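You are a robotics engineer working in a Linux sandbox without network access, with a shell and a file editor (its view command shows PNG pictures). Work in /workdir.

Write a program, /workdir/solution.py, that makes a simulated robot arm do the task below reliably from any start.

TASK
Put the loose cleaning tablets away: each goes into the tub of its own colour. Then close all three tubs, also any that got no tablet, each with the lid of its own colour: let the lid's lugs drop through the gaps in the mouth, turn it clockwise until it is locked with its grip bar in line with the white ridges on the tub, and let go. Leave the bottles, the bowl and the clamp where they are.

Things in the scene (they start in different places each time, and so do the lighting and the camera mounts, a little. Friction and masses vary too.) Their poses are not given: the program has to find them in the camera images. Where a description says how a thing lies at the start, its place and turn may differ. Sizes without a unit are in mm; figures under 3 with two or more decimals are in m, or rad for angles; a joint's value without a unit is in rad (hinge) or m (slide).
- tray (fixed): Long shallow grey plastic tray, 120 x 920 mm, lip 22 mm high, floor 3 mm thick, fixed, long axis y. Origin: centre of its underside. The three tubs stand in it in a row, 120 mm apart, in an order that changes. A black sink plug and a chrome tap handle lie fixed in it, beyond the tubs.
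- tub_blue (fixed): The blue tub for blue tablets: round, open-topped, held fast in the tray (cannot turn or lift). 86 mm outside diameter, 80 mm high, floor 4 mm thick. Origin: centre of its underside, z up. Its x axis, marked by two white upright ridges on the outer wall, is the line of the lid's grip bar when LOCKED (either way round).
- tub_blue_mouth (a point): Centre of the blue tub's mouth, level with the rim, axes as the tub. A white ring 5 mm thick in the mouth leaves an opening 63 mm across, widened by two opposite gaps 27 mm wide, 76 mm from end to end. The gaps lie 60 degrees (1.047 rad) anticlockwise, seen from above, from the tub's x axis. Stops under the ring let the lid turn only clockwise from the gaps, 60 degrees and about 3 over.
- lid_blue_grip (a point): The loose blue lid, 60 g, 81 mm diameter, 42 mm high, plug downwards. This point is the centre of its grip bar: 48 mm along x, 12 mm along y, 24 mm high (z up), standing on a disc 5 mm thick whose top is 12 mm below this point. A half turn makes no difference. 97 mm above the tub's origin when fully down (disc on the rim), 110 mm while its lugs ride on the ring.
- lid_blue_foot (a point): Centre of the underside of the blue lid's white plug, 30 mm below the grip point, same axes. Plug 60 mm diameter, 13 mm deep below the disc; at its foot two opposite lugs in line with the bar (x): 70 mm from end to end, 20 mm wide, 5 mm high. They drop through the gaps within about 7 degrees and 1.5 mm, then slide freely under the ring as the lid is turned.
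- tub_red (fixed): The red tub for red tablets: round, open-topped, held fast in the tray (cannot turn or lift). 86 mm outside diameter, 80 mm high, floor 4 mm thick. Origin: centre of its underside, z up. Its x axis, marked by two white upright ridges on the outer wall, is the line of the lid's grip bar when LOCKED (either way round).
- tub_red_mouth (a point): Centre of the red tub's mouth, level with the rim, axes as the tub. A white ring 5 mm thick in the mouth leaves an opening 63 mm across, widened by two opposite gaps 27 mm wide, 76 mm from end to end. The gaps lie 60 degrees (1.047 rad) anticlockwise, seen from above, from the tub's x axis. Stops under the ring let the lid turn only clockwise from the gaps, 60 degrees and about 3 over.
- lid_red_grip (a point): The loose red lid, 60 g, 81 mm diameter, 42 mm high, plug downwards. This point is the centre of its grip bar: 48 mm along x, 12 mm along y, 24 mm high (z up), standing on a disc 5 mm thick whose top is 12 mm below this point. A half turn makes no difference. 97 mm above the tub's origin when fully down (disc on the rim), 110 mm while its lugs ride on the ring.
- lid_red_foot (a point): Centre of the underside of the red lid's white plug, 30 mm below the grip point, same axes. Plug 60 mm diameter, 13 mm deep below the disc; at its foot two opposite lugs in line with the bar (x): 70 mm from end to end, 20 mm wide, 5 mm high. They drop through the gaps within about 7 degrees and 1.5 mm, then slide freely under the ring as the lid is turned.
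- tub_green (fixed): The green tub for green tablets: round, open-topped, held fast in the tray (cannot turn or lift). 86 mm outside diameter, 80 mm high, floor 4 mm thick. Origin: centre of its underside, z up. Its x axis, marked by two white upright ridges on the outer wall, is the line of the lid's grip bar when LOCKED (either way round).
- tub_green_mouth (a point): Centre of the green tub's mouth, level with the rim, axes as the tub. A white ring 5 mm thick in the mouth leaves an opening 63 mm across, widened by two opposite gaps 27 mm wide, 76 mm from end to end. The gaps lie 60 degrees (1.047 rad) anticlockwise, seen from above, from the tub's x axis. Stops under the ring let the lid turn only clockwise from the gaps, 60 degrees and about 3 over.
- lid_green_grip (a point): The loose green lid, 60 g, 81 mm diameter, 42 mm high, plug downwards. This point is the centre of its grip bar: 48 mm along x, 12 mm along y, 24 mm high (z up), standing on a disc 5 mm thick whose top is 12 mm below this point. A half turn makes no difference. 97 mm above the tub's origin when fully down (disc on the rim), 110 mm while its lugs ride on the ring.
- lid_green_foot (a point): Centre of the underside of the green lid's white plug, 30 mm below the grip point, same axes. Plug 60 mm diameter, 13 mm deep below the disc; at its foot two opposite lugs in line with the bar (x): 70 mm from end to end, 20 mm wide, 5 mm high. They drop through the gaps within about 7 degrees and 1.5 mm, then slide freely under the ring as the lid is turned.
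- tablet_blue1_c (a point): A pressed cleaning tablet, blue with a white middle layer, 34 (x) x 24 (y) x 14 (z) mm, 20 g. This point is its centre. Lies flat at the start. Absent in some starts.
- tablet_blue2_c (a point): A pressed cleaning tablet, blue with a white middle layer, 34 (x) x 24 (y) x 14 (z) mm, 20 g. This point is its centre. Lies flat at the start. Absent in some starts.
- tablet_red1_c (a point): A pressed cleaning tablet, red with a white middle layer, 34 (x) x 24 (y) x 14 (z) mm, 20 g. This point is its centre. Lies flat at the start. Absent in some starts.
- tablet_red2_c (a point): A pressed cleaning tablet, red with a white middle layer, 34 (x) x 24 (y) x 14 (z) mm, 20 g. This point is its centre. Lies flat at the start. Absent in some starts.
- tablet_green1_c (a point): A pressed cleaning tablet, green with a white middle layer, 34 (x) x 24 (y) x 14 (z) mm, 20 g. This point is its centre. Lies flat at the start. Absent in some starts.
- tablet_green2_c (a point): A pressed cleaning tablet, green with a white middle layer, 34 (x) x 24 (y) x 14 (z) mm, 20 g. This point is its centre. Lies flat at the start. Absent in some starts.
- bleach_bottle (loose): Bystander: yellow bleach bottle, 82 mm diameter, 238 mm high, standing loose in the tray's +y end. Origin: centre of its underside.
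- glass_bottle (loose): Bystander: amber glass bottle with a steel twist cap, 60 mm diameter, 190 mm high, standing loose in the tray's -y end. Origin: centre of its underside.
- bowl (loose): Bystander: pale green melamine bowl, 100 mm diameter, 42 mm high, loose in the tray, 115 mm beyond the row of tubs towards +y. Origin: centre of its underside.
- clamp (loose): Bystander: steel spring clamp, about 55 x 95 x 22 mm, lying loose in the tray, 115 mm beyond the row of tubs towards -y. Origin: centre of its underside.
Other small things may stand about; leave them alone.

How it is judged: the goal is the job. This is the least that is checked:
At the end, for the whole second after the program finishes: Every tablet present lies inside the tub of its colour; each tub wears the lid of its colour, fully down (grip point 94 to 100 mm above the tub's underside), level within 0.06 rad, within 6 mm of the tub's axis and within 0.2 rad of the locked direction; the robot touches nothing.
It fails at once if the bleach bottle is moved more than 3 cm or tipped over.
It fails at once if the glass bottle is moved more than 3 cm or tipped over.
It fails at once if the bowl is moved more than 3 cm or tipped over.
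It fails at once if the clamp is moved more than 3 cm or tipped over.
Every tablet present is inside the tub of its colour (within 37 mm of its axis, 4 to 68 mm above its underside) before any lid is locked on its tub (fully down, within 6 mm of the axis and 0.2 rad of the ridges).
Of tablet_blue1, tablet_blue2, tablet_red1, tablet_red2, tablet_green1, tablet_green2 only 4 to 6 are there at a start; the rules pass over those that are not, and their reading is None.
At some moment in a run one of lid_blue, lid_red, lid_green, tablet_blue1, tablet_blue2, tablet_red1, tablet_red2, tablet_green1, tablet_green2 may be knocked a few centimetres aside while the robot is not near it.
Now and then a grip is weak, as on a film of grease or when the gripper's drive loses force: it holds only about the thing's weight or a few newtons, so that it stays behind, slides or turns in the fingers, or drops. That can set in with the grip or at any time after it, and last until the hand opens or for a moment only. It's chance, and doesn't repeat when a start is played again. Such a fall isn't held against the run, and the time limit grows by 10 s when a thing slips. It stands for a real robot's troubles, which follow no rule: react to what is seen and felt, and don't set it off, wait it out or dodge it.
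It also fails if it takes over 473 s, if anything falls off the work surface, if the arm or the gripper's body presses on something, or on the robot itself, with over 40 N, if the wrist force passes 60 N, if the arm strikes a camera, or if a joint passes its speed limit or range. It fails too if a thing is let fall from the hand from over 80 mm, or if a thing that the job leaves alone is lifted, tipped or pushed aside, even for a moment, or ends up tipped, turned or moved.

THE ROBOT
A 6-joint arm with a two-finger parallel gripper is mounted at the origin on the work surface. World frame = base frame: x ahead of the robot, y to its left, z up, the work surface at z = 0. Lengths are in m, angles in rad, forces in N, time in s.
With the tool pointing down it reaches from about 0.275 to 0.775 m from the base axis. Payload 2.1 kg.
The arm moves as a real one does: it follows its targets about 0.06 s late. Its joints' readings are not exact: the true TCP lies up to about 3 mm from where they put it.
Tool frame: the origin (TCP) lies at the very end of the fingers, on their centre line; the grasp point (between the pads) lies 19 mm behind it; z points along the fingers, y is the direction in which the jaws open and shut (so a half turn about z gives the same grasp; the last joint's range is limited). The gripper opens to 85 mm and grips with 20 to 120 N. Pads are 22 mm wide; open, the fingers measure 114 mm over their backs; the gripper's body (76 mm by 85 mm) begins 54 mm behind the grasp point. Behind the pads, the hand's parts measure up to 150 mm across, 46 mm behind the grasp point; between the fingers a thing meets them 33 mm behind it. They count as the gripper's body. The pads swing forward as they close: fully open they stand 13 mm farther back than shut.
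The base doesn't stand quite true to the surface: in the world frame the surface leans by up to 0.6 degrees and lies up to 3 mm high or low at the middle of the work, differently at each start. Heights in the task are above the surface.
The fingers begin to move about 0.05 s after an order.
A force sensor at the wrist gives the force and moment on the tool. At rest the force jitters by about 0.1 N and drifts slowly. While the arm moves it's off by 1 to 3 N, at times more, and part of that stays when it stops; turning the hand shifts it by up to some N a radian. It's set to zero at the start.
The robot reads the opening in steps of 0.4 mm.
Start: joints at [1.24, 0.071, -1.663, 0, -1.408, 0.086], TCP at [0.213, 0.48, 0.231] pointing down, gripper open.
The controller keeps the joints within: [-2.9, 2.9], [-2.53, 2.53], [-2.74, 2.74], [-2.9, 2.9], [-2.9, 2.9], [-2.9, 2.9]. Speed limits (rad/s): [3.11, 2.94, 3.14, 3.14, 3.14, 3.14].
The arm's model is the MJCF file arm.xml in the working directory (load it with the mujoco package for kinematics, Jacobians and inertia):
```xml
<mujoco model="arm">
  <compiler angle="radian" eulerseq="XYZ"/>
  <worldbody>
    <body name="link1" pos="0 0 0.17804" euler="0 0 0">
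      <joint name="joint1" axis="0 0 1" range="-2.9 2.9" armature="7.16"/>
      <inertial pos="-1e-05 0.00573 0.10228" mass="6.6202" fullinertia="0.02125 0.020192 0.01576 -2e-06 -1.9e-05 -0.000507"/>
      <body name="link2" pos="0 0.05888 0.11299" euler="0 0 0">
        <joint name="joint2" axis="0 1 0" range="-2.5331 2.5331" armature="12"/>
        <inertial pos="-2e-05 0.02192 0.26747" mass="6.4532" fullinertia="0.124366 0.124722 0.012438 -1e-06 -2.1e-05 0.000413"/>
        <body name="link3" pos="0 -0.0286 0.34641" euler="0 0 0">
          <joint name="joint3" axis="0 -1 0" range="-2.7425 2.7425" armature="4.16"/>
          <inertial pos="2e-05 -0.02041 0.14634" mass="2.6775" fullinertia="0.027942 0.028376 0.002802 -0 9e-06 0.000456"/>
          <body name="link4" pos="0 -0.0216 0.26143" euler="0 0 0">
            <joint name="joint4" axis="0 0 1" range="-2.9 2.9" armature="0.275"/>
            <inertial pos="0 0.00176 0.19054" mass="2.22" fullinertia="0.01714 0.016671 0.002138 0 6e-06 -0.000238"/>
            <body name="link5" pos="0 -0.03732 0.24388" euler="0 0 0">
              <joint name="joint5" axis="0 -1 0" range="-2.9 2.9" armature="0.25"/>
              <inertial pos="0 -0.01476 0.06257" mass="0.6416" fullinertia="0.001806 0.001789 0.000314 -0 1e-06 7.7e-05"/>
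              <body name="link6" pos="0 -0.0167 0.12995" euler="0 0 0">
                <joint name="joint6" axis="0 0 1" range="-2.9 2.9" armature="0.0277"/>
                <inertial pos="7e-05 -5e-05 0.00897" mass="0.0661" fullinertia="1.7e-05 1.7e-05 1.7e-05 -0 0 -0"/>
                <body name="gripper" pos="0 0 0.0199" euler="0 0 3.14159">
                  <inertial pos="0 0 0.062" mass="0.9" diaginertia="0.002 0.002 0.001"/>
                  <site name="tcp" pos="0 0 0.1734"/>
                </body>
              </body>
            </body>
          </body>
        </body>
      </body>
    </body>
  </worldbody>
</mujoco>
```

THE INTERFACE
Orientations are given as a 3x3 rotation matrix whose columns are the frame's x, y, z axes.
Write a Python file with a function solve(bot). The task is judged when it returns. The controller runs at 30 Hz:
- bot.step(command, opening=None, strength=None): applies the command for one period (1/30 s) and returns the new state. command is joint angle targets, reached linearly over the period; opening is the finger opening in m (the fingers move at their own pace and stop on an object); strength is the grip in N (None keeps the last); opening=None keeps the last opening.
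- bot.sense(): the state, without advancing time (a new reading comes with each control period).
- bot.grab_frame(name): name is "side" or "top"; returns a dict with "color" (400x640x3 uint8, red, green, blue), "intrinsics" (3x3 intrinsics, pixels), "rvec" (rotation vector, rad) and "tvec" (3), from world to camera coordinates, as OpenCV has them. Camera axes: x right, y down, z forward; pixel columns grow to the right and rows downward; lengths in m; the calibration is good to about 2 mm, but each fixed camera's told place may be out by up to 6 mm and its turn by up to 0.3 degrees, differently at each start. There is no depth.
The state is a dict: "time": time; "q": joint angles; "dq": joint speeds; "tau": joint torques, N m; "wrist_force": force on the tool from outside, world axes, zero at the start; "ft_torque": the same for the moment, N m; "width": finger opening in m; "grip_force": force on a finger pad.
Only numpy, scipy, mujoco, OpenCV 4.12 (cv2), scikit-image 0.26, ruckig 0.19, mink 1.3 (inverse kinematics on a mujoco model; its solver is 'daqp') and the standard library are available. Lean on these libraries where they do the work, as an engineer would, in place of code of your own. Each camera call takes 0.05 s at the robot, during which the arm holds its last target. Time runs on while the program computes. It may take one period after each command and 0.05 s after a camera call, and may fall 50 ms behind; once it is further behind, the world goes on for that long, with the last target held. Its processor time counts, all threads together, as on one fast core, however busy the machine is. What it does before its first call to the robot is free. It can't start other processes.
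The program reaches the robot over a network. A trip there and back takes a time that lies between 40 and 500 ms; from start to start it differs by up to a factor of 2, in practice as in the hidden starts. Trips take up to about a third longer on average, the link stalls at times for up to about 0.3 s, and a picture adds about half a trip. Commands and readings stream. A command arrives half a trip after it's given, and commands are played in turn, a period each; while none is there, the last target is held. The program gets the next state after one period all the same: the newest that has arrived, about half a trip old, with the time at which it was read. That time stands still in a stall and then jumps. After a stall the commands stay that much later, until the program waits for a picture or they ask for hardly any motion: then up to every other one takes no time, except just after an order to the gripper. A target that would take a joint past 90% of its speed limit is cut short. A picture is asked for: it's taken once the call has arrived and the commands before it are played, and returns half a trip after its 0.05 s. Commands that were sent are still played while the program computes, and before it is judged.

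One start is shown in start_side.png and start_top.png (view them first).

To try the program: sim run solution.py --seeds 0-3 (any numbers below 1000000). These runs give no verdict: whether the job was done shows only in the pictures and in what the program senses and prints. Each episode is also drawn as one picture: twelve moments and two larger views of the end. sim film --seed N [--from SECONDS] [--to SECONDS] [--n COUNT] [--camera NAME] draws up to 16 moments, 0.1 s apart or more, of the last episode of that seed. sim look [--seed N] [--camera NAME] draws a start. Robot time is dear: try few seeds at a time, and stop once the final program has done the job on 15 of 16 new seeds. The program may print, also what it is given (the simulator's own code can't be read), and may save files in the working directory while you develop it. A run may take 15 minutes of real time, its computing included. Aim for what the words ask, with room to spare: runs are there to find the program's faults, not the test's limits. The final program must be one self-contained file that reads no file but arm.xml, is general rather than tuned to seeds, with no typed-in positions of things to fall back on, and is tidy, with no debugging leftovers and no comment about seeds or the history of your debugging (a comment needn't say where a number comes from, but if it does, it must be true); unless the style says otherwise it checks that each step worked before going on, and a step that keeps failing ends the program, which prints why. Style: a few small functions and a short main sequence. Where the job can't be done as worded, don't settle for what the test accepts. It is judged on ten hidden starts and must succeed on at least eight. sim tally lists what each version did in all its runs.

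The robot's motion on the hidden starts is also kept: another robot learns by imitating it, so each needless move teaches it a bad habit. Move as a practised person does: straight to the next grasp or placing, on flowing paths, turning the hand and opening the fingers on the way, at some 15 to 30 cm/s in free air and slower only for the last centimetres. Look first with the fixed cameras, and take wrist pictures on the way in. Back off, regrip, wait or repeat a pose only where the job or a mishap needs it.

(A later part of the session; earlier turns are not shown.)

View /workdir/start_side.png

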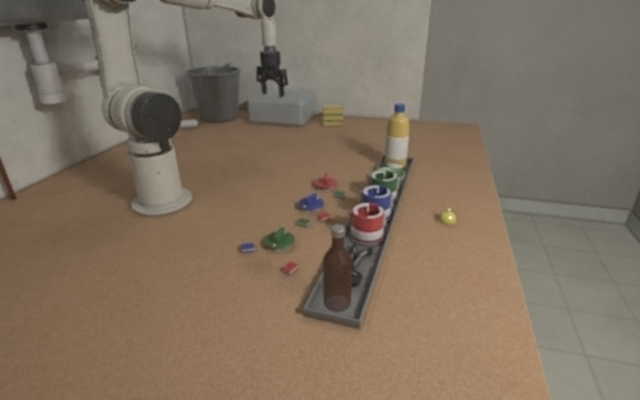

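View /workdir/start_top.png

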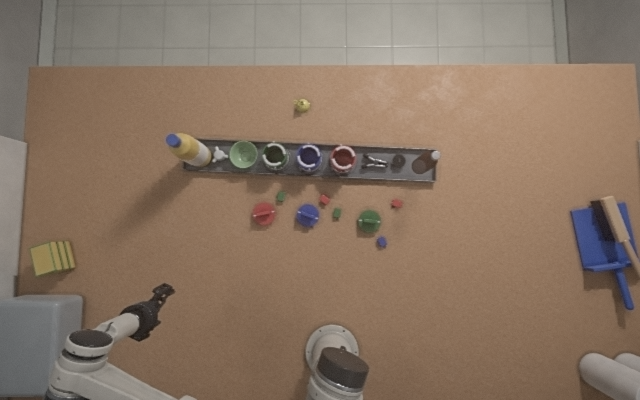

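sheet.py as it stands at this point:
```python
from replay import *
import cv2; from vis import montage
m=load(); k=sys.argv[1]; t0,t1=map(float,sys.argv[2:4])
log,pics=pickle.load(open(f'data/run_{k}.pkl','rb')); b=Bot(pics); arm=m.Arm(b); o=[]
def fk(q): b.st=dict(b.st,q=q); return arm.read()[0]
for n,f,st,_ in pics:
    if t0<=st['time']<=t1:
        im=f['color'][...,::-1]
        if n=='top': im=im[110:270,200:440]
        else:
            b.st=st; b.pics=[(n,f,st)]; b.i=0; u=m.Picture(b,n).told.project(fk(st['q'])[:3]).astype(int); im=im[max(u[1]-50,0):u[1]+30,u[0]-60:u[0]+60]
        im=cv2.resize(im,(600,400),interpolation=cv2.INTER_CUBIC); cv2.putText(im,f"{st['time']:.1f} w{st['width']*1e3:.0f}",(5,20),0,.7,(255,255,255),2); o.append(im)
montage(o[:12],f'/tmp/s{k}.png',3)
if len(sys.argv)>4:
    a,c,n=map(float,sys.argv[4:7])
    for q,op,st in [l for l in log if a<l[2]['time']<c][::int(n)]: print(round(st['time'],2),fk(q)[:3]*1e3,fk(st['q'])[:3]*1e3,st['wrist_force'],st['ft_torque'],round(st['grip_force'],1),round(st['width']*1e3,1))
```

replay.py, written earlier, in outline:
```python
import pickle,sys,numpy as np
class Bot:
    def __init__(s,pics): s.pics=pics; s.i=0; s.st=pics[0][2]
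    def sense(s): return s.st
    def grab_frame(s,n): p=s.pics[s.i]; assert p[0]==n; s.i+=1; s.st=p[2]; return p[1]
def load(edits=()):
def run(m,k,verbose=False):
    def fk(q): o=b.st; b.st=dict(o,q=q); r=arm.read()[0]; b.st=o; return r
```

```bash
cd /workdir; python sheet.py 20072 0 1 54.3 69.5 5; echo; python sheet.py 153921 35 60 38.5 53.5 5; cat > t14.py <<'E'
from replay import *
m=load()
log,pics=pickle.load(open('data/run_278436.pkl','rb')); b=Bot(pics)
so=m.Calibration.solve
def f(s): so(s); print(s.x,'\n',s.residuals(s.x)[18:].round(1))
m.Calibration.solve=f
sc=m.Scene(m.Arm(b)); print(sc.tubs,sc.cal.tub_pixels)
E
python t14.py
```

```text
54.49 [457.63 225.96  21.95] [457.83 225.85  22.03] [ 0.23 -1.03  6.64] [-0.3  -0.14 -0.01] 23.8 11.6
54.65 [457.63 225.96  27.06] [457.83 225.84  22.03] [ 0.44 -1.02  6.39] [-0.29 -0.13 -0.02] 23.8 11.6
54.83 [457.63 225.96  46.95] [457.83 225.84  22.03] [ 0.36 -1.2   6.39] [-0.3  -0.14 -0.02] 23.8 11.6
54.99 [457.93 225.34  71.75] [457.83 225.87  22.12] [ 0.44  0.03 -0.03] [-0.04 -0.07  0.  ] 22.8 11.6
55.16 [465.02 210.92  92.81] [456.2  224.98  29.52] [ 0.39  0.5  -1.16] [-0.01  0.    0.  ] 22.7 11.6
55.33 [482.75 174.85 107.94] [457.61 225.89  54.38] [ 0.23 -1.03 -0.23] [ 0.01 -0.   -0.  ] 22.7 11.6
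55.49 [502.41 134.94 122.  ] [458.88 224.66  79.78] [-0.75  0.9  -0.94] [0.07 0.04 0.  ] 22.7 11.6
55.66 [525.48  97.23 133.34] [469.1  204.14  98.98] [-0.09  1.15 -0.3 ] [ 0.08  0.03 -0.  ] 22.7 11.6
55.83 [558.56  65.99 136.71] [489.33 162.28 113.88] [ 0.93 -0.59 -1.94] [-0.    0.    0.01] 22.7 11.6
55.95 [595.1   36.99 137.32] [503.46 133.94 124.32] [ 0.57  0.8  -1.73] [-0.    0.01  0.  ] 22.7 11.6
56.11 [629.61   9.63 136.93] [525.66  98.01 136.17] [ 0.76 -1.42  0.27] [-0.02  0.04 -0.  ] 22.7 11.6
56.32 [646.21  -3.53 128.52] [567.64  59.22 139.72] [-0.13  0.53 -0.85] [0.   0.01 0.  ] 22.7 11.6
56.49 [647.35  -4.44 117.36] [605.74  28.9  139.29] [-0.4  -1.55 -0.09] [-0. -0. -0.] 9.0 12.0
56.61 [647.35  -4.44 111.84] [629.71   9.89 138.6 ] [ 0.78 -1.12 -0.27] [-0.04 -0.07 -0.01] 27.0 11.3
56.83 [647.35  -4.44 110.66] [647.33  -4.83 126.8 ] [-0.03 -0.99 -1.27] [-0.05 -0.04 -0.01] 27.0 11.3
56.98 [647.35  -4.44 110.66] [647.36  -4.5  117.47] [-0.04 -0.35 -0.74] [ 0.    0.01 -0.  ] 27.0 11.3
57.14 [647.35  -4.44 110.26] [647.51  -4.24 112.77] [-0.43  0.14 -1.14] [0. 0. 0.] 27.0 11.3
57.32 [647.35  -4.44 109.26] [647.46  -4.24 111.17] [-0.7  -0.21 -0.93] [ 0.01  0.   -0.  ] 27.0 11.3
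57.49 [647.35  -4.44 108.26] [647.44  -4.2  110.98] [-0.79 -0.12 -0.93] [-0.    0.   -0.01] 27.0 11.3
57.67 [647.35  -4.44 107.26] [647.44  -4.2  110.06] [-0.45  0.29 -0.63] [0.   0.01 0.  ] 27.0 11.3
57.82 [647.35  -4.44 106.26] [647.35  -4.2  108.96] [-0.36 -0.15 -0.55] [0. 0. 0.] 27.0 11.3
57.94 [647.35  -4.44 105.26] [647.38  -4.2  108.44] [-0.73 -0.11 -0.7 ] [-0.   -0.01 -0.01] 27.0 11.3
58.17 [647.35  -4.44 104.26] [647.35  -4.38 107.06] [-0.25 -0.36 -0.88] [ 0.    0.01 -0.  ] 27.0 11.3
58.33 [647.35  -4.44 103.26] [647.35  -4.43 106.05] [-0.49 -0.09 -0.9 ] [ 0.    0.01 -0.01] 27.0 11.3
58.47 [647.35  -4.44 102.26] [647.35  -4.44 105.26] [-0.32 -0.12 -0.62] [-0.    0.01 -0.01] 27.0 11.3
58.62 [647.35  -4.44 101.26] [647.35  -4.44 104.31] [-0.71  0.15 -0.84] [ 0.  0. -0.] 27.0 11.3
58.83 [647.35  -4.44 100.26] [647.35  -4.41 103.1 ] [-0.47 -0.13 -0.68] [-0.01  0.   -0.  ] 27.0 11.3
58.98 [647.35  -4.44  99.26] [647.35  -4.41 102.15] [-0.27 -0.22 -0.73] [-0.01  0.01 -0.  ] 27.0 11.3
59.12 [647.35  -4.44  98.26] [647.35  -4.41 101.3 ] [-0.43 -0.03 -0.74] [ 0.   -0.01 -0.01] 27.0 11.3
59.33 [647.35  -4.44  97.26] [647.35  -4.41 100.05] [-0.49 -0.07 -0.84] [-0.    0.01 -0.  ] 27.0 11.3
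59.48 [647.35  -4.44  96.26] [647.37  -4.43  99.32] [-1.65 -0.83  3.69] [0.03 0.12 0.  ] 27.6 11.3
59.67 [647.35  -4.44  96.06] [647.69  -4.42  99.27] [-4.    0.13 11.47] [ 0.1   0.6  -0.01] 28.7 11.3
59.83 [647.35  -4.44  96.19] [647.9   -4.42  99.25] [-5.91  0.03 17.92] [ 0.09  0.98 -0.01] 29.5 11.3
59.98 [647.27  -4.51  98.19] [648.02  -4.42  99.23] [-8.48 -0.07 24.96] [ 0.11  1.46 -0.01] 30.4 11.3
60.17 [646.57  -5.11 100.54] [648.02  -4.42  99.23] [-8.95  0.05 25.01] [ 0.12  1.52 -0.01] 30.5 11.3
60.32 [646.15  -5.48 100.81] [648.02  -4.42  99.23] [-8.85 -0.22 25.18] [ 0.12  1.52 -0.01] 30.5 11.3
60.48 [646.14  -5.48 100.81] [647.98  -4.43  99.3 ] [-0.82  0.99  4.59] [ 0.33  0.09 -0.01] 27.7 11.3
60.65 [646.14  -5.48 100.41] [646.32  -5.18  99.65] [-0.2  -0.06 -0.41] [-0.    0.01 -0.01] 27.1 11.3
60.8 [646.14  -5.48  99.41] [646.02  -5.55 100.28] [-0.37 -0.3  -0.6 ] [-0.01 -0.   -0.01] 27.1 11.3
61.0 [646.14  -5.48  98.41] [645.99  -5.55 100.43] [-0.31 -0.22 -0.81] [-0.    0.   -0.01] 27.1 11.3
61.16 [646.14  -5.48  97.41] [645.99  -5.55 100.43] [-0.03 -0.32 -0.65] [-0.01  0.01  0.  ] 27.1 11.3
61.31 [646.14  -5.48  96.64] [646.25  -5.54 100.  ] [-0.15 -0.3  -0.84] [-0.01  0.01 -0.01] 27.1 11.3
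61.48 [646.14  -5.48  96.1 ] [646.27  -5.55  99.27] [-3.09 -0.65 10.64] [-0.01  0.42 -0.02] 28.6 11.3
61.65 [646.14  -5.48  96.11] [646.5   -5.54  99.25] [-5.35 -0.37 15.87] [ 0.08  0.85 -0.01] 29.2 11.3
61.82 [646.13  -5.49  97.11] [646.71  -5.53  99.24] [-6.48 -0.14 20.38] [ 0.08  1.12 -0.  ] 29.8 11.3
61.96 [645.59  -5.74  99.9 ] [646.8   -5.53  99.23] [-7.04  0.11 21.88] [ 0.13  1.22 -0.01] 30.0 11.3
62.16 [644.77  -6.11 100.78] [646.8   -5.53  99.23] [-7.22  0.04 21.8 ] [ 0.13  1.23 -0.01] 30.0 11.3
62.33 [644.69  -6.15 100.79] [646.77  -5.53  99.29] [-1.39 -0.62  6.81] [-0.02  0.19 -0.01] 28.1 11.3
62.47 [644.69  -6.15 100.59] [645.55  -5.61  99.56] [-0.55 -0.23 -0.59] [ 0.01  0.   -0.  ] 27.1 11.3
62.65 [644.69  -6.15  99.59] [645.14  -5.59 100.55] [ 3.72  2.76 -2.47] [ 0.67 -0.9   0.  ] 26.9 11.3
62.83 [644.69  -6.15  98.59] [645.12  -5.6  100.75] [ 3.96  3.   -2.39] [ 0.74 -0.93 -0.  ] 26.8 11.3
62.95 [644.69  -6.15  97.59] [645.12  -5.6  100.73] [ 4.25  3.4  -1.8 ] [ 0.78 -0.96 -0.  ] 27.0 11.3
63.15 [644.69  -6.15  97.  ] [645.24  -5.59 100.42] [3.15 3.33 0.49] [ 0.69 -0.65 -0.01] 27.3 11.3
63.32 [644.69  -6.15  96.28] [645.27  -5.65  99.43] [3.89 4.02 0.82] [ 0.81 -0.8   0.  ] 27.3 11.3
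63.49 [644.69  -6.15  95.88] [645.29  -5.66  99.26] [-0.16  4.37 11.46] [ 0.88 -0.07  0.01] 28.7 11.3
63.66 [644.69  -6.15  95.93] [645.31  -5.66  99.25] [-2.16  4.37 15.09] [ 0.9   0.3  -0.01] 29.1 11.3
63.82 [644.71  -6.13  97.43] [645.33  -5.66  99.22] [-4.75  4.54 21.44] [ 0.96  0.83 -0.01] 30.0 11.3
63.99 [645.2   -5.57 100.21] [645.33  -5.66  99.22] [-4.97  4.46 21.37] [0.96 0.85 0.  ] 30.0 11.3
64.17 [645.71  -4.98 100.77] [645.33  -5.66  99.22] [-5.01  4.73 21.48] [ 0.96  0.86 -0.01] 30.0 11.3
64.28 [645.74  -4.94 100.77] [645.3   -5.66  99.26] [ 0.2   4.22 11.88] [ 0.87 -0.13  0.  ] 28.7 11.3
64.49 [645.74  -4.94 100.77] [645.23  -5.62 100.3 ] [ 3.12  2.76 -1.73] [ 0.61 -0.66  0.  ] 26.9 11.3
64.63 [645.74  -4.94  99.77] [645.29  -5.47 100.5 ] [ 1.74  0.61 -0.98] [ 0.13 -0.35  0.02] 27.0 11.3
64.78 [645.74  -4.94  98.77] [645.29  -5.39 100.52] [ 0.39 -0.01 -1.07] [ 0.07 -0.17 -0.  ] 27.0 11.3
64.99 [645.74  -4.94  97.77] [645.29  -5.15 100.63] [-0.01 -0.18 -0.91] [-0.  0.  0.] 27.1 11.3
65.17 [645.74  -4.94  96.77] [645.49  -5.02 100.03] [-0.14 -0.27 -1.06] [ 0. -0. -0.] 27.1 11.3
65.28 [645.74  -4.94  96.16] [645.92  -4.96  99.52] [-0.18 -0.59 -0.68] [-0.   -0.   -0.01] 27.1 11.3
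65.47 [645.74  -4.94  95.9 ] [646.17  -5.01  99.27] [-3.47 -0.22 10.72] [0.15 0.53 0.  ] 28.5 11.3
65.66 [645.74  -4.94  95.94] [646.45  -5.03  99.25] [-5.28  0.02 16.56] [ 0.19  0.92 -0.01] 29.4 11.3
65.83 [645.72  -4.97  97.45] [646.68  -5.04  99.23] [-6.86  0.28 21.21] [ 0.21  1.2  -0.01] 30.0 11.3
65.99 [645.37  -5.63 100.22] [646.7   -5.04  99.22] [-7.07  0.58 22.56] [ 0.25  1.28 -0.02] 30.2 11.3
66.14 [645.    -6.31 100.78] [646.71  -5.04  99.22] [-6.87  0.12 22.3 ] [ 0.25  1.27 -0.02] 30.2 11.3
66.31 [644.98  -6.35 100.78] [646.66  -5.04  99.29] [ 0.31 -0.62  4.63] [ 0.08 -0.11 -0.01] 27.8 11.3
66.48 [644.98  -6.35 100.38] [645.32  -5.43  99.77] [ 0.85  0.36 -1.25] [ 0.12 -0.14 -0.01] 27.0 11.3
66.62 [644.98  -6.35  99.38] [645.29  -5.67 100.44] [ 2.43  2.77 -2.21] [ 0.69 -0.63 -0.02] 26.9 11.3
66.79 [644.98  -6.35  98.38] [645.29  -5.74 100.62] [ 3.08  4.13 -2.38] [ 0.92 -0.71 -0.01] 26.9 11.3
66.96 [644.98  -6.35  97.38] [645.3   -5.73 100.56] [ 3.51  4.52 -0.45] [ 1.03 -0.72 -0.02] 27.1 11.3
67.16 [644.98  -6.35  96.77] [645.4   -5.74 100.2 ] [2.27 3.9  0.61] [ 0.8  -0.53 -0.  ] 27.3 11.3
67.33 [644.98  -6.35  96.01] [645.46  -5.83  99.26] [ 0.67  4.66 10.88] [ 1.03 -0.22 -0.01] 28.6 11.3
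67.47 [644.98  -6.35  96.01] [645.47  -5.83  99.26] [-1.11  5.22 11.9 ] [ 1.05  0.11 -0.01] 28.7 11.3
67.64 [644.98  -6.35  96.32] [645.5   -5.83  99.24] [-3.32  5.14 16.23] [ 1.06  0.55 -0.02] 29.2 11.3
67.81 [644.93  -6.13  98.76] [645.51  -5.83  99.23] [-4.99  5.39 20.19] [ 1.09  0.86 -0.01] 29.8 11.3
67.99 [644.72  -5.15 100.65] [645.51  -5.82  99.23] [-5.13  5.26 19.9 ] [ 1.1   0.86 -0.01] 29.8 11.3
68.16 [644.64  -4.79 100.76] [645.5   -5.83  99.24] [-3.97  5.4  18.97] [ 1.1   0.59 -0.02] 29.7 11.3
68.33 [644.64  -4.79 100.76] [645.32  -5.83  99.43] [ 4.65  4.05 -2.07] [ 0.88 -1.09  0.05] 26.9 11.3
68.46 [644.84  -4.76 100.75] [645.05  -5.48 100.01] [ 4.42  2.23 -1.82] [ 0.48 -1.04  0.03] 27.0 11.3
68.66 [646.33  -4.57 100.65] [644.98  -5.37 100.17] [ 4.66  1.63 -1.41] [ 0.44 -1.06  0.02] 27.0 11.3
68.82 [647.32  -4.44 100.58] [644.98  -5.37 100.17] [ 4.31  1.67 -1.28] [ 0.44 -1.05  0.03] 27.0 11.3
68.99 [647.35  -4.44 100.58] [645.01  -5.33 100.43] [ 2.74  1.76 -2.  ] [ 0.47 -0.74  0.  ] 26.9 11.3
69.14 [647.35  -4.44 100.58] [645.77  -5.3  100.65] [-0.84 -0.03 -0.51] [-0.    0.01 -0.01] 27.1 11.3
69.32 [647.35  -4.44 101.23] [646.99  -4.85 100.22] [-0.38  0.11 -0.59] [ 0.   -0.   -0.01] 27.1 11.3
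69.49 [647.33  -4.45 112.1 ] [647.11  -4.61 100.32] [-0.36 -0.45  0.02] [ 0.   -0.   -0.01] 0.0 29.2

38.98 [454.72   4.02  22.58] [454.94   4.04  22.65] [-0.26 -0.63  6.1 ] [-0.03  0.09  0.01] 23.4 11.6
39.15 [454.72   4.02  27.69] [454.95   4.04  22.66] [ 0.01 -0.39  6.15] [-0.02  0.1   0.01] 23.4 11.6
39.28 [454.72   4.02  47.58] [454.94   4.04  22.65] [-0.07 -0.33  6.02] [-0.03  0.1   0.01] 23.4 11.6
39.42 [455.3    3.71  72.46] [454.94   4.04  22.65] [-0.11 -0.42  6.07] [-0.03  0.1   0.  ] 23.4 11.6
39.62 [468.82  -3.57  95.39] [453.97   3.94  24.1 ] [ 0.32 -0.56 -0.56] [0.   0.01 0.  ] 22.5 11.6
39.81 [502.64 -21.76 115.18] [453.71   3.91  42.77] [-0.49 -0.07 -0.55] [ 0.    0.   -0.01] 4.5 12.0
39.97 [540.74 -42.26 130.95] [455.11   4.07  68.03] [ 0.18 -0.75 -0.21] [0.   0.02 0.  ] 27.2 11.3
40.15 [580.98 -63.92 135.47] [466.46  -0.76  95.62] [-2.61  0.28 -0.6 ] [0.06 0.09 0.01] 27.2 11.3
40.31 [622.   -86.   135.54] [497.18 -17.2  115.35] [ 1.43 -0.93 -0.51] [0.02 0.01 0.  ] 27.2 11.3
40.48 [ 655.02 -103.78  132.29] [534.91 -38.25 131.23] [-0.11  0.77  0.14] [0.   0.01 0.01] 27.2 11.3
40.6 [ 663.83 -108.52  120.83] [564.82 -54.22 137.6 ] [-0.48  0.96  0.6 ] [0.   0.01 0.  ] 27.2 11.3
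40.8 [ 663.91 -108.56  111.89] [613.48 -80.69 137.61] [-0.74 -1.34 -0.04] [ 0.01 -0.   -0.  ] 27.2 11.3
40.96 [ 663.91 -108.56  108.41] [649.07 -99.94 135.34] [ 0.92 -1.09 -0.27] [-0.05 -0.07 -0.  ] 27.2 11.3
41.09 [ 663.91 -108.56  108.09] [ 662.71 -107.89  126.42] [1.33 0.44 0.2 ] [-0.05 -0.03  0.  ] 27.2 11.3
41.3 [ 663.91 -108.56  108.09] [ 663.99 -108.51  115.17] [ 0.01 -0.33 -0.4 ] [0.   0.02 0.01] 27.2 11.3
41.44 [ 663.91 -108.56  108.09] [ 664.16 -108.51  110.87] [ 0.08  0.03 -0.62] [-0.    0.01 -0.  ] 27.2 11.3
41.63 [ 663.91 -108.56  107.09] [ 663.96 -108.5   108.59] [ 0.17  0.04 -0.42] [0.   0.01 0.01] 27.2 11.3
41.78 [ 663.91 -108.56  106.09] [ 663.94 -108.49  108.41] [-0.16  0.02 -0.39] [-0.01 -0.    0.01] 27.2 11.3
41.97 [ 663.91 -108.56  105.09] [ 663.92 -108.49  108.13] [ 0.43 -0.12 -0.25] [-0.  0.  0.] 27.2 11.3
42.14 [ 663.91 -108.56  104.09] [ 664.04 -108.5   107.14] [-0.24 -0.03 -0.5 ] [-0.    0.01  0.01] 27.2 11.3
42.31 [ 663.91 -108.56  103.09] [ 663.94 -108.49  106.  ] [-0.1  -0.15 -0.16] [-0.01  0.01 -0.01] 27.2 11.3
42.46 [ 663.91 -108.56  102.09] [ 663.94 -108.49  105.1 ] [0.32 0.23 0.06] [-0.01  0.01  0.01] 27.2 11.3
42.64 [ 663.91 -108.56  101.09] [ 663.94 -108.49  104.06] [ 0.46 -0.34 -0.22] [-0.    0.02  0.01] 27.2 11.3
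42.8 [ 663.91 -108.56  100.09] [ 663.92 -108.49  103.1 ] [ 0.23 -0.08 -0.2 ] [-0.01  0.01  0.  ] 27.2 11.3
42.96 [ 663.91 -108.56   99.09] [ 663.93 -108.49  102.2 ] [ 0.07 -0.25 -0.5 ] [-0.    0.01  0.01] 27.2 11.3
43.15 [ 663.91 -108.56   98.09] [ 663.92 -108.49  101.04] [ 0.38  0.04 -0.37] [ 0.  0. -0.] 27.2 11.3
43.32 [ 663.91 -108.56   97.09] [ 663.93 -108.49  100.04] [-0.18 -0.22  0.04] [-0.  0. -0.] 27.2 11.3
43.45 [ 663.91 -108.56   96.09] [ 663.92 -108.49   99.24] [ 0.16 -0.23 -0.23] [ 0.01  0.01 -0.  ] 27.2 11.3
43.62 [ 663.91 -108.56   95.09] [ 663.92 -108.49   98.19] [-0.04  0.14 -0.39] [-0.  0. -0.] 27.2 11.3
43.8 [ 663.91 -108.56   94.09] [ 663.92 -108.49   97.14] [-0.27  0.15 -0.59] [-0.01 -0.   -0.  ] 27.2 11.3
43.98 [ 663.91 -108.56   93.2 ] [ 664.08 -108.51   96.63] [-0.94  0.56  5.77] [ 0.06  0.42 -0.02] 28.2 11.3
44.15 [ 663.91 -108.56   93.2 ] [ 664.19 -108.52   96.48] [-3.32  1.32 13.04] [ 0.18  0.97 -0.03] 29.3 11.3
44.28 [ 663.91 -108.56   93.5 ] [ 664.44 -108.6    96.46] [-4.29  1.27 17.98] [0.21 1.16 0.  ] 30.0 11.3
44.48 [ 664.1  -108.51   96.  ] [ 664.74 -108.7    96.43] [-5.35  1.82 23.32] [ 0.29  1.45 -0.  ] 30.8 11.3
44.59 [ 665.06 -108.27   98.01] [ 664.76 -108.71   96.43] [-5.49  1.81 23.3 ] [0.28 1.45 0.01] 30.8 11.3
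44.81 [ 665.46 -108.16   98.13] [ 664.76 -108.71   96.44] [-5.2   1.94 23.49] [ 0.29  1.45 -0.  ] 30.8 11.3
44.98 [ 665.46 -108.16   98.13] [ 664.67 -108.71   96.58] [ 0.6  -0.33  8.05] [-0.09  0.21 -0.  ] 28.6 11.3
45.15 [ 665.46 -108.16   97.93] [ 664.63 -108.68   97.33] [-0.21 -0.36 -0.22] [0.01 0.   0.01] 27.2 11.3
45.31 [ 665.46 -108.16   96.93] [ 665.19 -108.73   97.56] [ 0.32 -0.53 -0.46] [0.01 0.   0.01] 27.2 11.3
45.48 [ 665.46 -108.16   95.93] [ 665.24 -108.49   97.67] [ 0.26 -0.38 -0.55] [0.01 0.   0.01] 27.2 11.3
45.65 [ 665.46 -108.16   94.93] [ 665.32 -108.26   97.73] [-0.08 -0.04 -0.69] [ 0.01 -0.01  0.01] 27.2 11.3
45.8 [ 665.46 -108.16   94.19] [ 665.62 -108.22   97.62] [ 0.54 -0.07 -0.15] [ 0.01 -0.    0.01] 27.2 11.3
45.98 [ 665.46 -108.16   93.4 ] [ 665.84 -108.22   96.7 ] [-0.07  0.67  4.52] [ 0.06  0.21 -0.01] 27.9 11.3
46.14 [ 665.46 -108.16   93.4 ] [ 665.97 -108.19   96.48] [-1.77  0.54 10.7 ] [ 0.06  0.73 -0.  ] 29.0 11.3
46.32 [ 665.46 -108.16   93.71] [ 666.04 -108.21   96.45] [-4.33  0.89 16.34] [ 0.09  1.23 -0.  ] 29.7 11.3
46.45 [ 665.67 -108.09   96.17] [ 666.05 -108.21   96.43] [-6.36  1.28 21.47] [0.18 1.56 0.01] 30.4 11.3
46.64 [ 666.62 -107.78   98.09] [ 666.04 -108.21   96.43] [-6.54  1.26 21.12] [ 0.2  1.6 -0. ] 30.4 11.3
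46.82 [ 666.98 -107.66   98.2 ] [ 666.05 -108.21   96.43] [-6.77  1.07 21.67] [ 0.19  1.6  -0.  ] 30.4 11.3
46.96 [ 666.98 -107.66   98.2 ] [ 665.99 -108.2    96.53] [-0.91 -0.67  7.95] [-0.14  0.52  0.  ] 28.5 11.3
47.12 [ 666.98 -107.66   98.  ] [ 665.81 -108.02   97.33] [-2.65 -2.2  -1.02] [-0.44  0.59 -0.01] 27.1 11.3
47.32 [ 666.98 -107.66   97.  ] [ 665.92 -107.98   97.41] [-5.72 -3.2   0.43] [-0.66  1.18  0.02] 27.3 11.3
47.47 [ 666.98 -107.66   96.  ] [ 665.92 -107.98   97.41] [-5.81 -3.48  0.71] [-0.65  1.18  0.01] 27.3 11.3
47.62 [ 666.98 -107.66   95.  ] [ 665.91 -107.99   97.41] [-5.81 -3.42  0.4 ] [-0.66  1.18  0.01] 27.3 11.3
47.79 [ 666.98 -107.66   94.  ] [ 665.93 -107.99   97.04] [-5.97 -3.81  1.73] [-0.72  1.26  0.01] 27.5 11.3
47.96 [ 666.98 -107.66   93.05] [ 666.08 -108.02   96.5 ] [-7.52 -3.37  5.21] [-0.67  1.65  0.  ] 28.1 11.3
48.13 [ 666.98 -107.66   93.  ] [ 666.12 -108.04   96.47] [-10.86  -2.6   13.08] [-0.49  2.32  0.01] 29.1 11.3
48.31 [ 666.98 -107.66   93.13] [ 666.16 -108.06   96.44] [-14.18  -1.33  20.03] [-0.25  2.9   0.02] 30.1 11.3
48.48 [ 667.07 -107.66   95.17] [ 666.18 -108.07   96.41] [-17.03  -0.79  26.86] [-0.12  3.45  0.01] 30.9 11.3
48.65 [ 667.95 -107.65   97.68] [ 666.2  -108.07   96.42] [-17.02  -0.83  26.48] [-0.13  3.47  0.02] 31.0 11.3
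48.81 [ 668.57 -107.65   97.99] [ 666.2  -108.08   96.41] [-17.08  -0.4   26.69] [-0.13  3.47  0.03] 31.0 11.3
48.92 [ 668.58 -107.65   97.99] [ 666.18 -108.07   96.43] [-13.48  -1.4   21.05] [-0.28  2.79  0.02] 30.2 11.3
49.15 [ 668.58 -107.65   97.99] [ 666.15 -108.08   96.58] [-8.6  -3.98 -0.35] [-0.78  1.81  0.04] 27.3 11.3
49.31 [ 668.58 -107.65   96.99] [ 666.23 -108.09   96.63] [-11.05  -3.83   0.27] [-0.76  2.25  0.06] 27.4 11.3
49.48 [ 668.58 -107.65   95.99] [ 666.23 -108.08   96.63] [-10.86  -3.97   0.45] [-0.76  2.28  0.07] 27.4 11.3
49.65 [ 668.58 -107.65   94.99] [ 666.23 -108.09   96.63] [-11.13  -4.06   0.58] [-0.77  2.28  0.06] 27.4 11.3
49.82 [ 668.58 -107.65   94.19] [ 666.19 -108.1    96.49] [-13.02  -4.31   7.44] [-0.82  2.54  0.05] 28.3 11.3
49.98 [ 668.58 -107.65   94.19] [ 666.22 -108.12   96.47] [-16.35  -3.13  13.24] [-0.64  3.19  0.06] 29.1 11.3
50.08 [ 668.57 -107.65   94.77] [ 666.24 -108.13   96.45] [-18.46  -2.33  17.55] [-0.5   3.57  0.06] 29.7 11.3
50.26 [ 668.01 -107.55   97.09] [ 666.27 -108.14   96.43] [-21.85  -1.29  23.63] [-0.31  4.18  0.06] 30.5 11.3
50.48 [ 667.11 -107.38   97.99] [ 666.28 -108.15   96.43] [-21.68  -1.01  23.88] [-0.25  4.2   0.06] 30.5 11.3
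50.65 [ 667.01 -107.37   98.  ] [ 666.28 -108.14   96.43] [-21.58  -0.74  23.65] [-0.27  4.17  0.07] 30.5 11.3
50.78 [ 667.01 -107.37   98.  ] [ 666.21 -108.14   96.5 ] [-11.48  -3.88   3.84] [-0.78  2.29  0.08] 27.8 11.3
50.95 [ 667.01 -107.37   97.6 ] [ 666.01 -108.04   96.64] [-4.93 -3.74 -1.41] [-0.81  1.04 -0.03] 27.1 11.3
51.15 [ 667.01 -107.37   96.6 ] [ 665.96 -107.99   96.8 ] [-4.49 -3.84 -1.76] [-0.8   1.   -0.02] 27.1 11.3
51.32 [ 667.01 -107.37   95.6 ] [ 665.97 -107.99   96.8 ] [-4.62 -3.65 -1.7 ] [-0.79  1.01 -0.02] 27.1 11.3
51.46 [ 667.01 -107.37   94.6 ] [ 665.98 -108.01   96.73] [-5.94 -4.52  0.38] [-0.87  1.22 -0.01] 27.4 11.3
51.64 [ 667.01 -107.37   93.8 ] [ 666.04 -108.02   96.54] [-7.44 -3.55  4.29] [-0.77  1.6  -0.01] 27.9 11.3
51.81 [ 667.01 -107.37   93.8 ] [ 666.1  -108.02   96.47] [-9.98 -3.01 10.97] [-0.66  2.1   0.  ] 28.8 11.3
51.98 [ 667.01 -107.37   94.39] [ 666.14 -108.03   96.45] [-12.85  -2.58  18.6 ] [-0.54  2.72  0.02] 29.8 11.3
52.12 [ 667.37 -107.68   96.93] [ 666.16 -108.04   96.43] [-14.6   -1.91  22.66] [-0.39  3.07  0.01] 30.4 11.3
52.32 [ 668.1  -108.31   98.06] [ 666.16 -108.04   96.43] [-14.89  -1.81  23.03] [-0.39  3.09  0.01] 30.4 11.3
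52.48 [ 668.22 -108.41   98.08] [ 666.16 -108.04   96.43] [-14.8   -1.83  22.62] [-0.4   3.06  0.02] 30.4 11.3
52.63 [ 668.22 -108.41   98.08] [ 666.11 -108.03   96.54] [-7.43 -4.05 -0.65] [-0.82  1.64  0.03] 27.3 11.3
52.81 [ 668.13 -108.41   98.07] [ 666.2  -108.12   96.75] [-8.97 -3.02 -1.01] [-0.64  1.91  0.06] 27.2 11.3
52.98 [ 666.7  -108.46   97.93] [ 666.22 -108.15   96.74] [-9.63 -2.97 -0.39] [-0.59  2.01  0.07] 27.3 11.3
53.12 [ 664.45 -108.54   97.72] [ 666.22 -108.15   96.74] [-9.42 -3.3  -0.31] [-0.59  2.01  0.06] 27.3 11.3
53.28 [ 663.91 -108.56   97.67] [ 666.22 -108.15   96.74] [-9.66 -3.21 -0.19] [-0.59  2.    0.07] 27.3 11.3
53.47 [ 663.91 -108.56   97.67] [ 665.99 -108.16   96.61] [-2.8  -2.42 -0.48] [-0.44  0.7   0.01] 27.2 11.3
[  1.9   -1.83 -13.15   1.15   1.09   1.32  -1.9    1.84   1.55  -0.73  -0.88  -3.01  -0.34   1.6    6.54   0.     0.     0.  ] 
 [225.5  -2.5   1.8   1.4  -2.3]
[  5.81 -10.1  -19.18   4.38   0.9    0.37  -6.17  10.23   0.    -0.25   0.64  -1.5   -4.74   0.68  15.93   0.     0.     0.  ] 
 [176.2  -4.5  -0.   -0.   -1.1   1.7  -1.7   2.5   2.4   0.8  -0.   -0.2   0.8   0.6   3.6]
[ 15.35 -25.73 -36.74   3.87   0.91   0.54  -7.21  17.33  -1.76   1.88   2.76  -0.31  -8.94   0.35  25.07  -0.17   0.37  -0.03] 
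 [91.2 -5.3 -0.2  0.1 -0.8  1.7 -1.4  2.9  4.5  0.4 -0.5 -0.4  2.   0.7  6.1 -2.9  0.9]
{'red': Thing(kind='tub', colour='red', pixel=array([320.2 , 160.52]), yaw=np.float64(-1.5193156977980378), hidden=False, on_tub=False), 'green': Thing(kind='tub', colour='green', pixel=array([375.83, 231.42]), yaw=np.float64(0.29848265007728086), hidden=False, on_tub=False), 'blue': Thing(kind='tub', colour='blue', pixel=array([354.29, 160.14]), yaw=np.float64(1.4318569373775412), hidden=False, on_tub=False)} [[320.2  160.52]
 [354.29 160.14]
 [375.83 231.42]]
```

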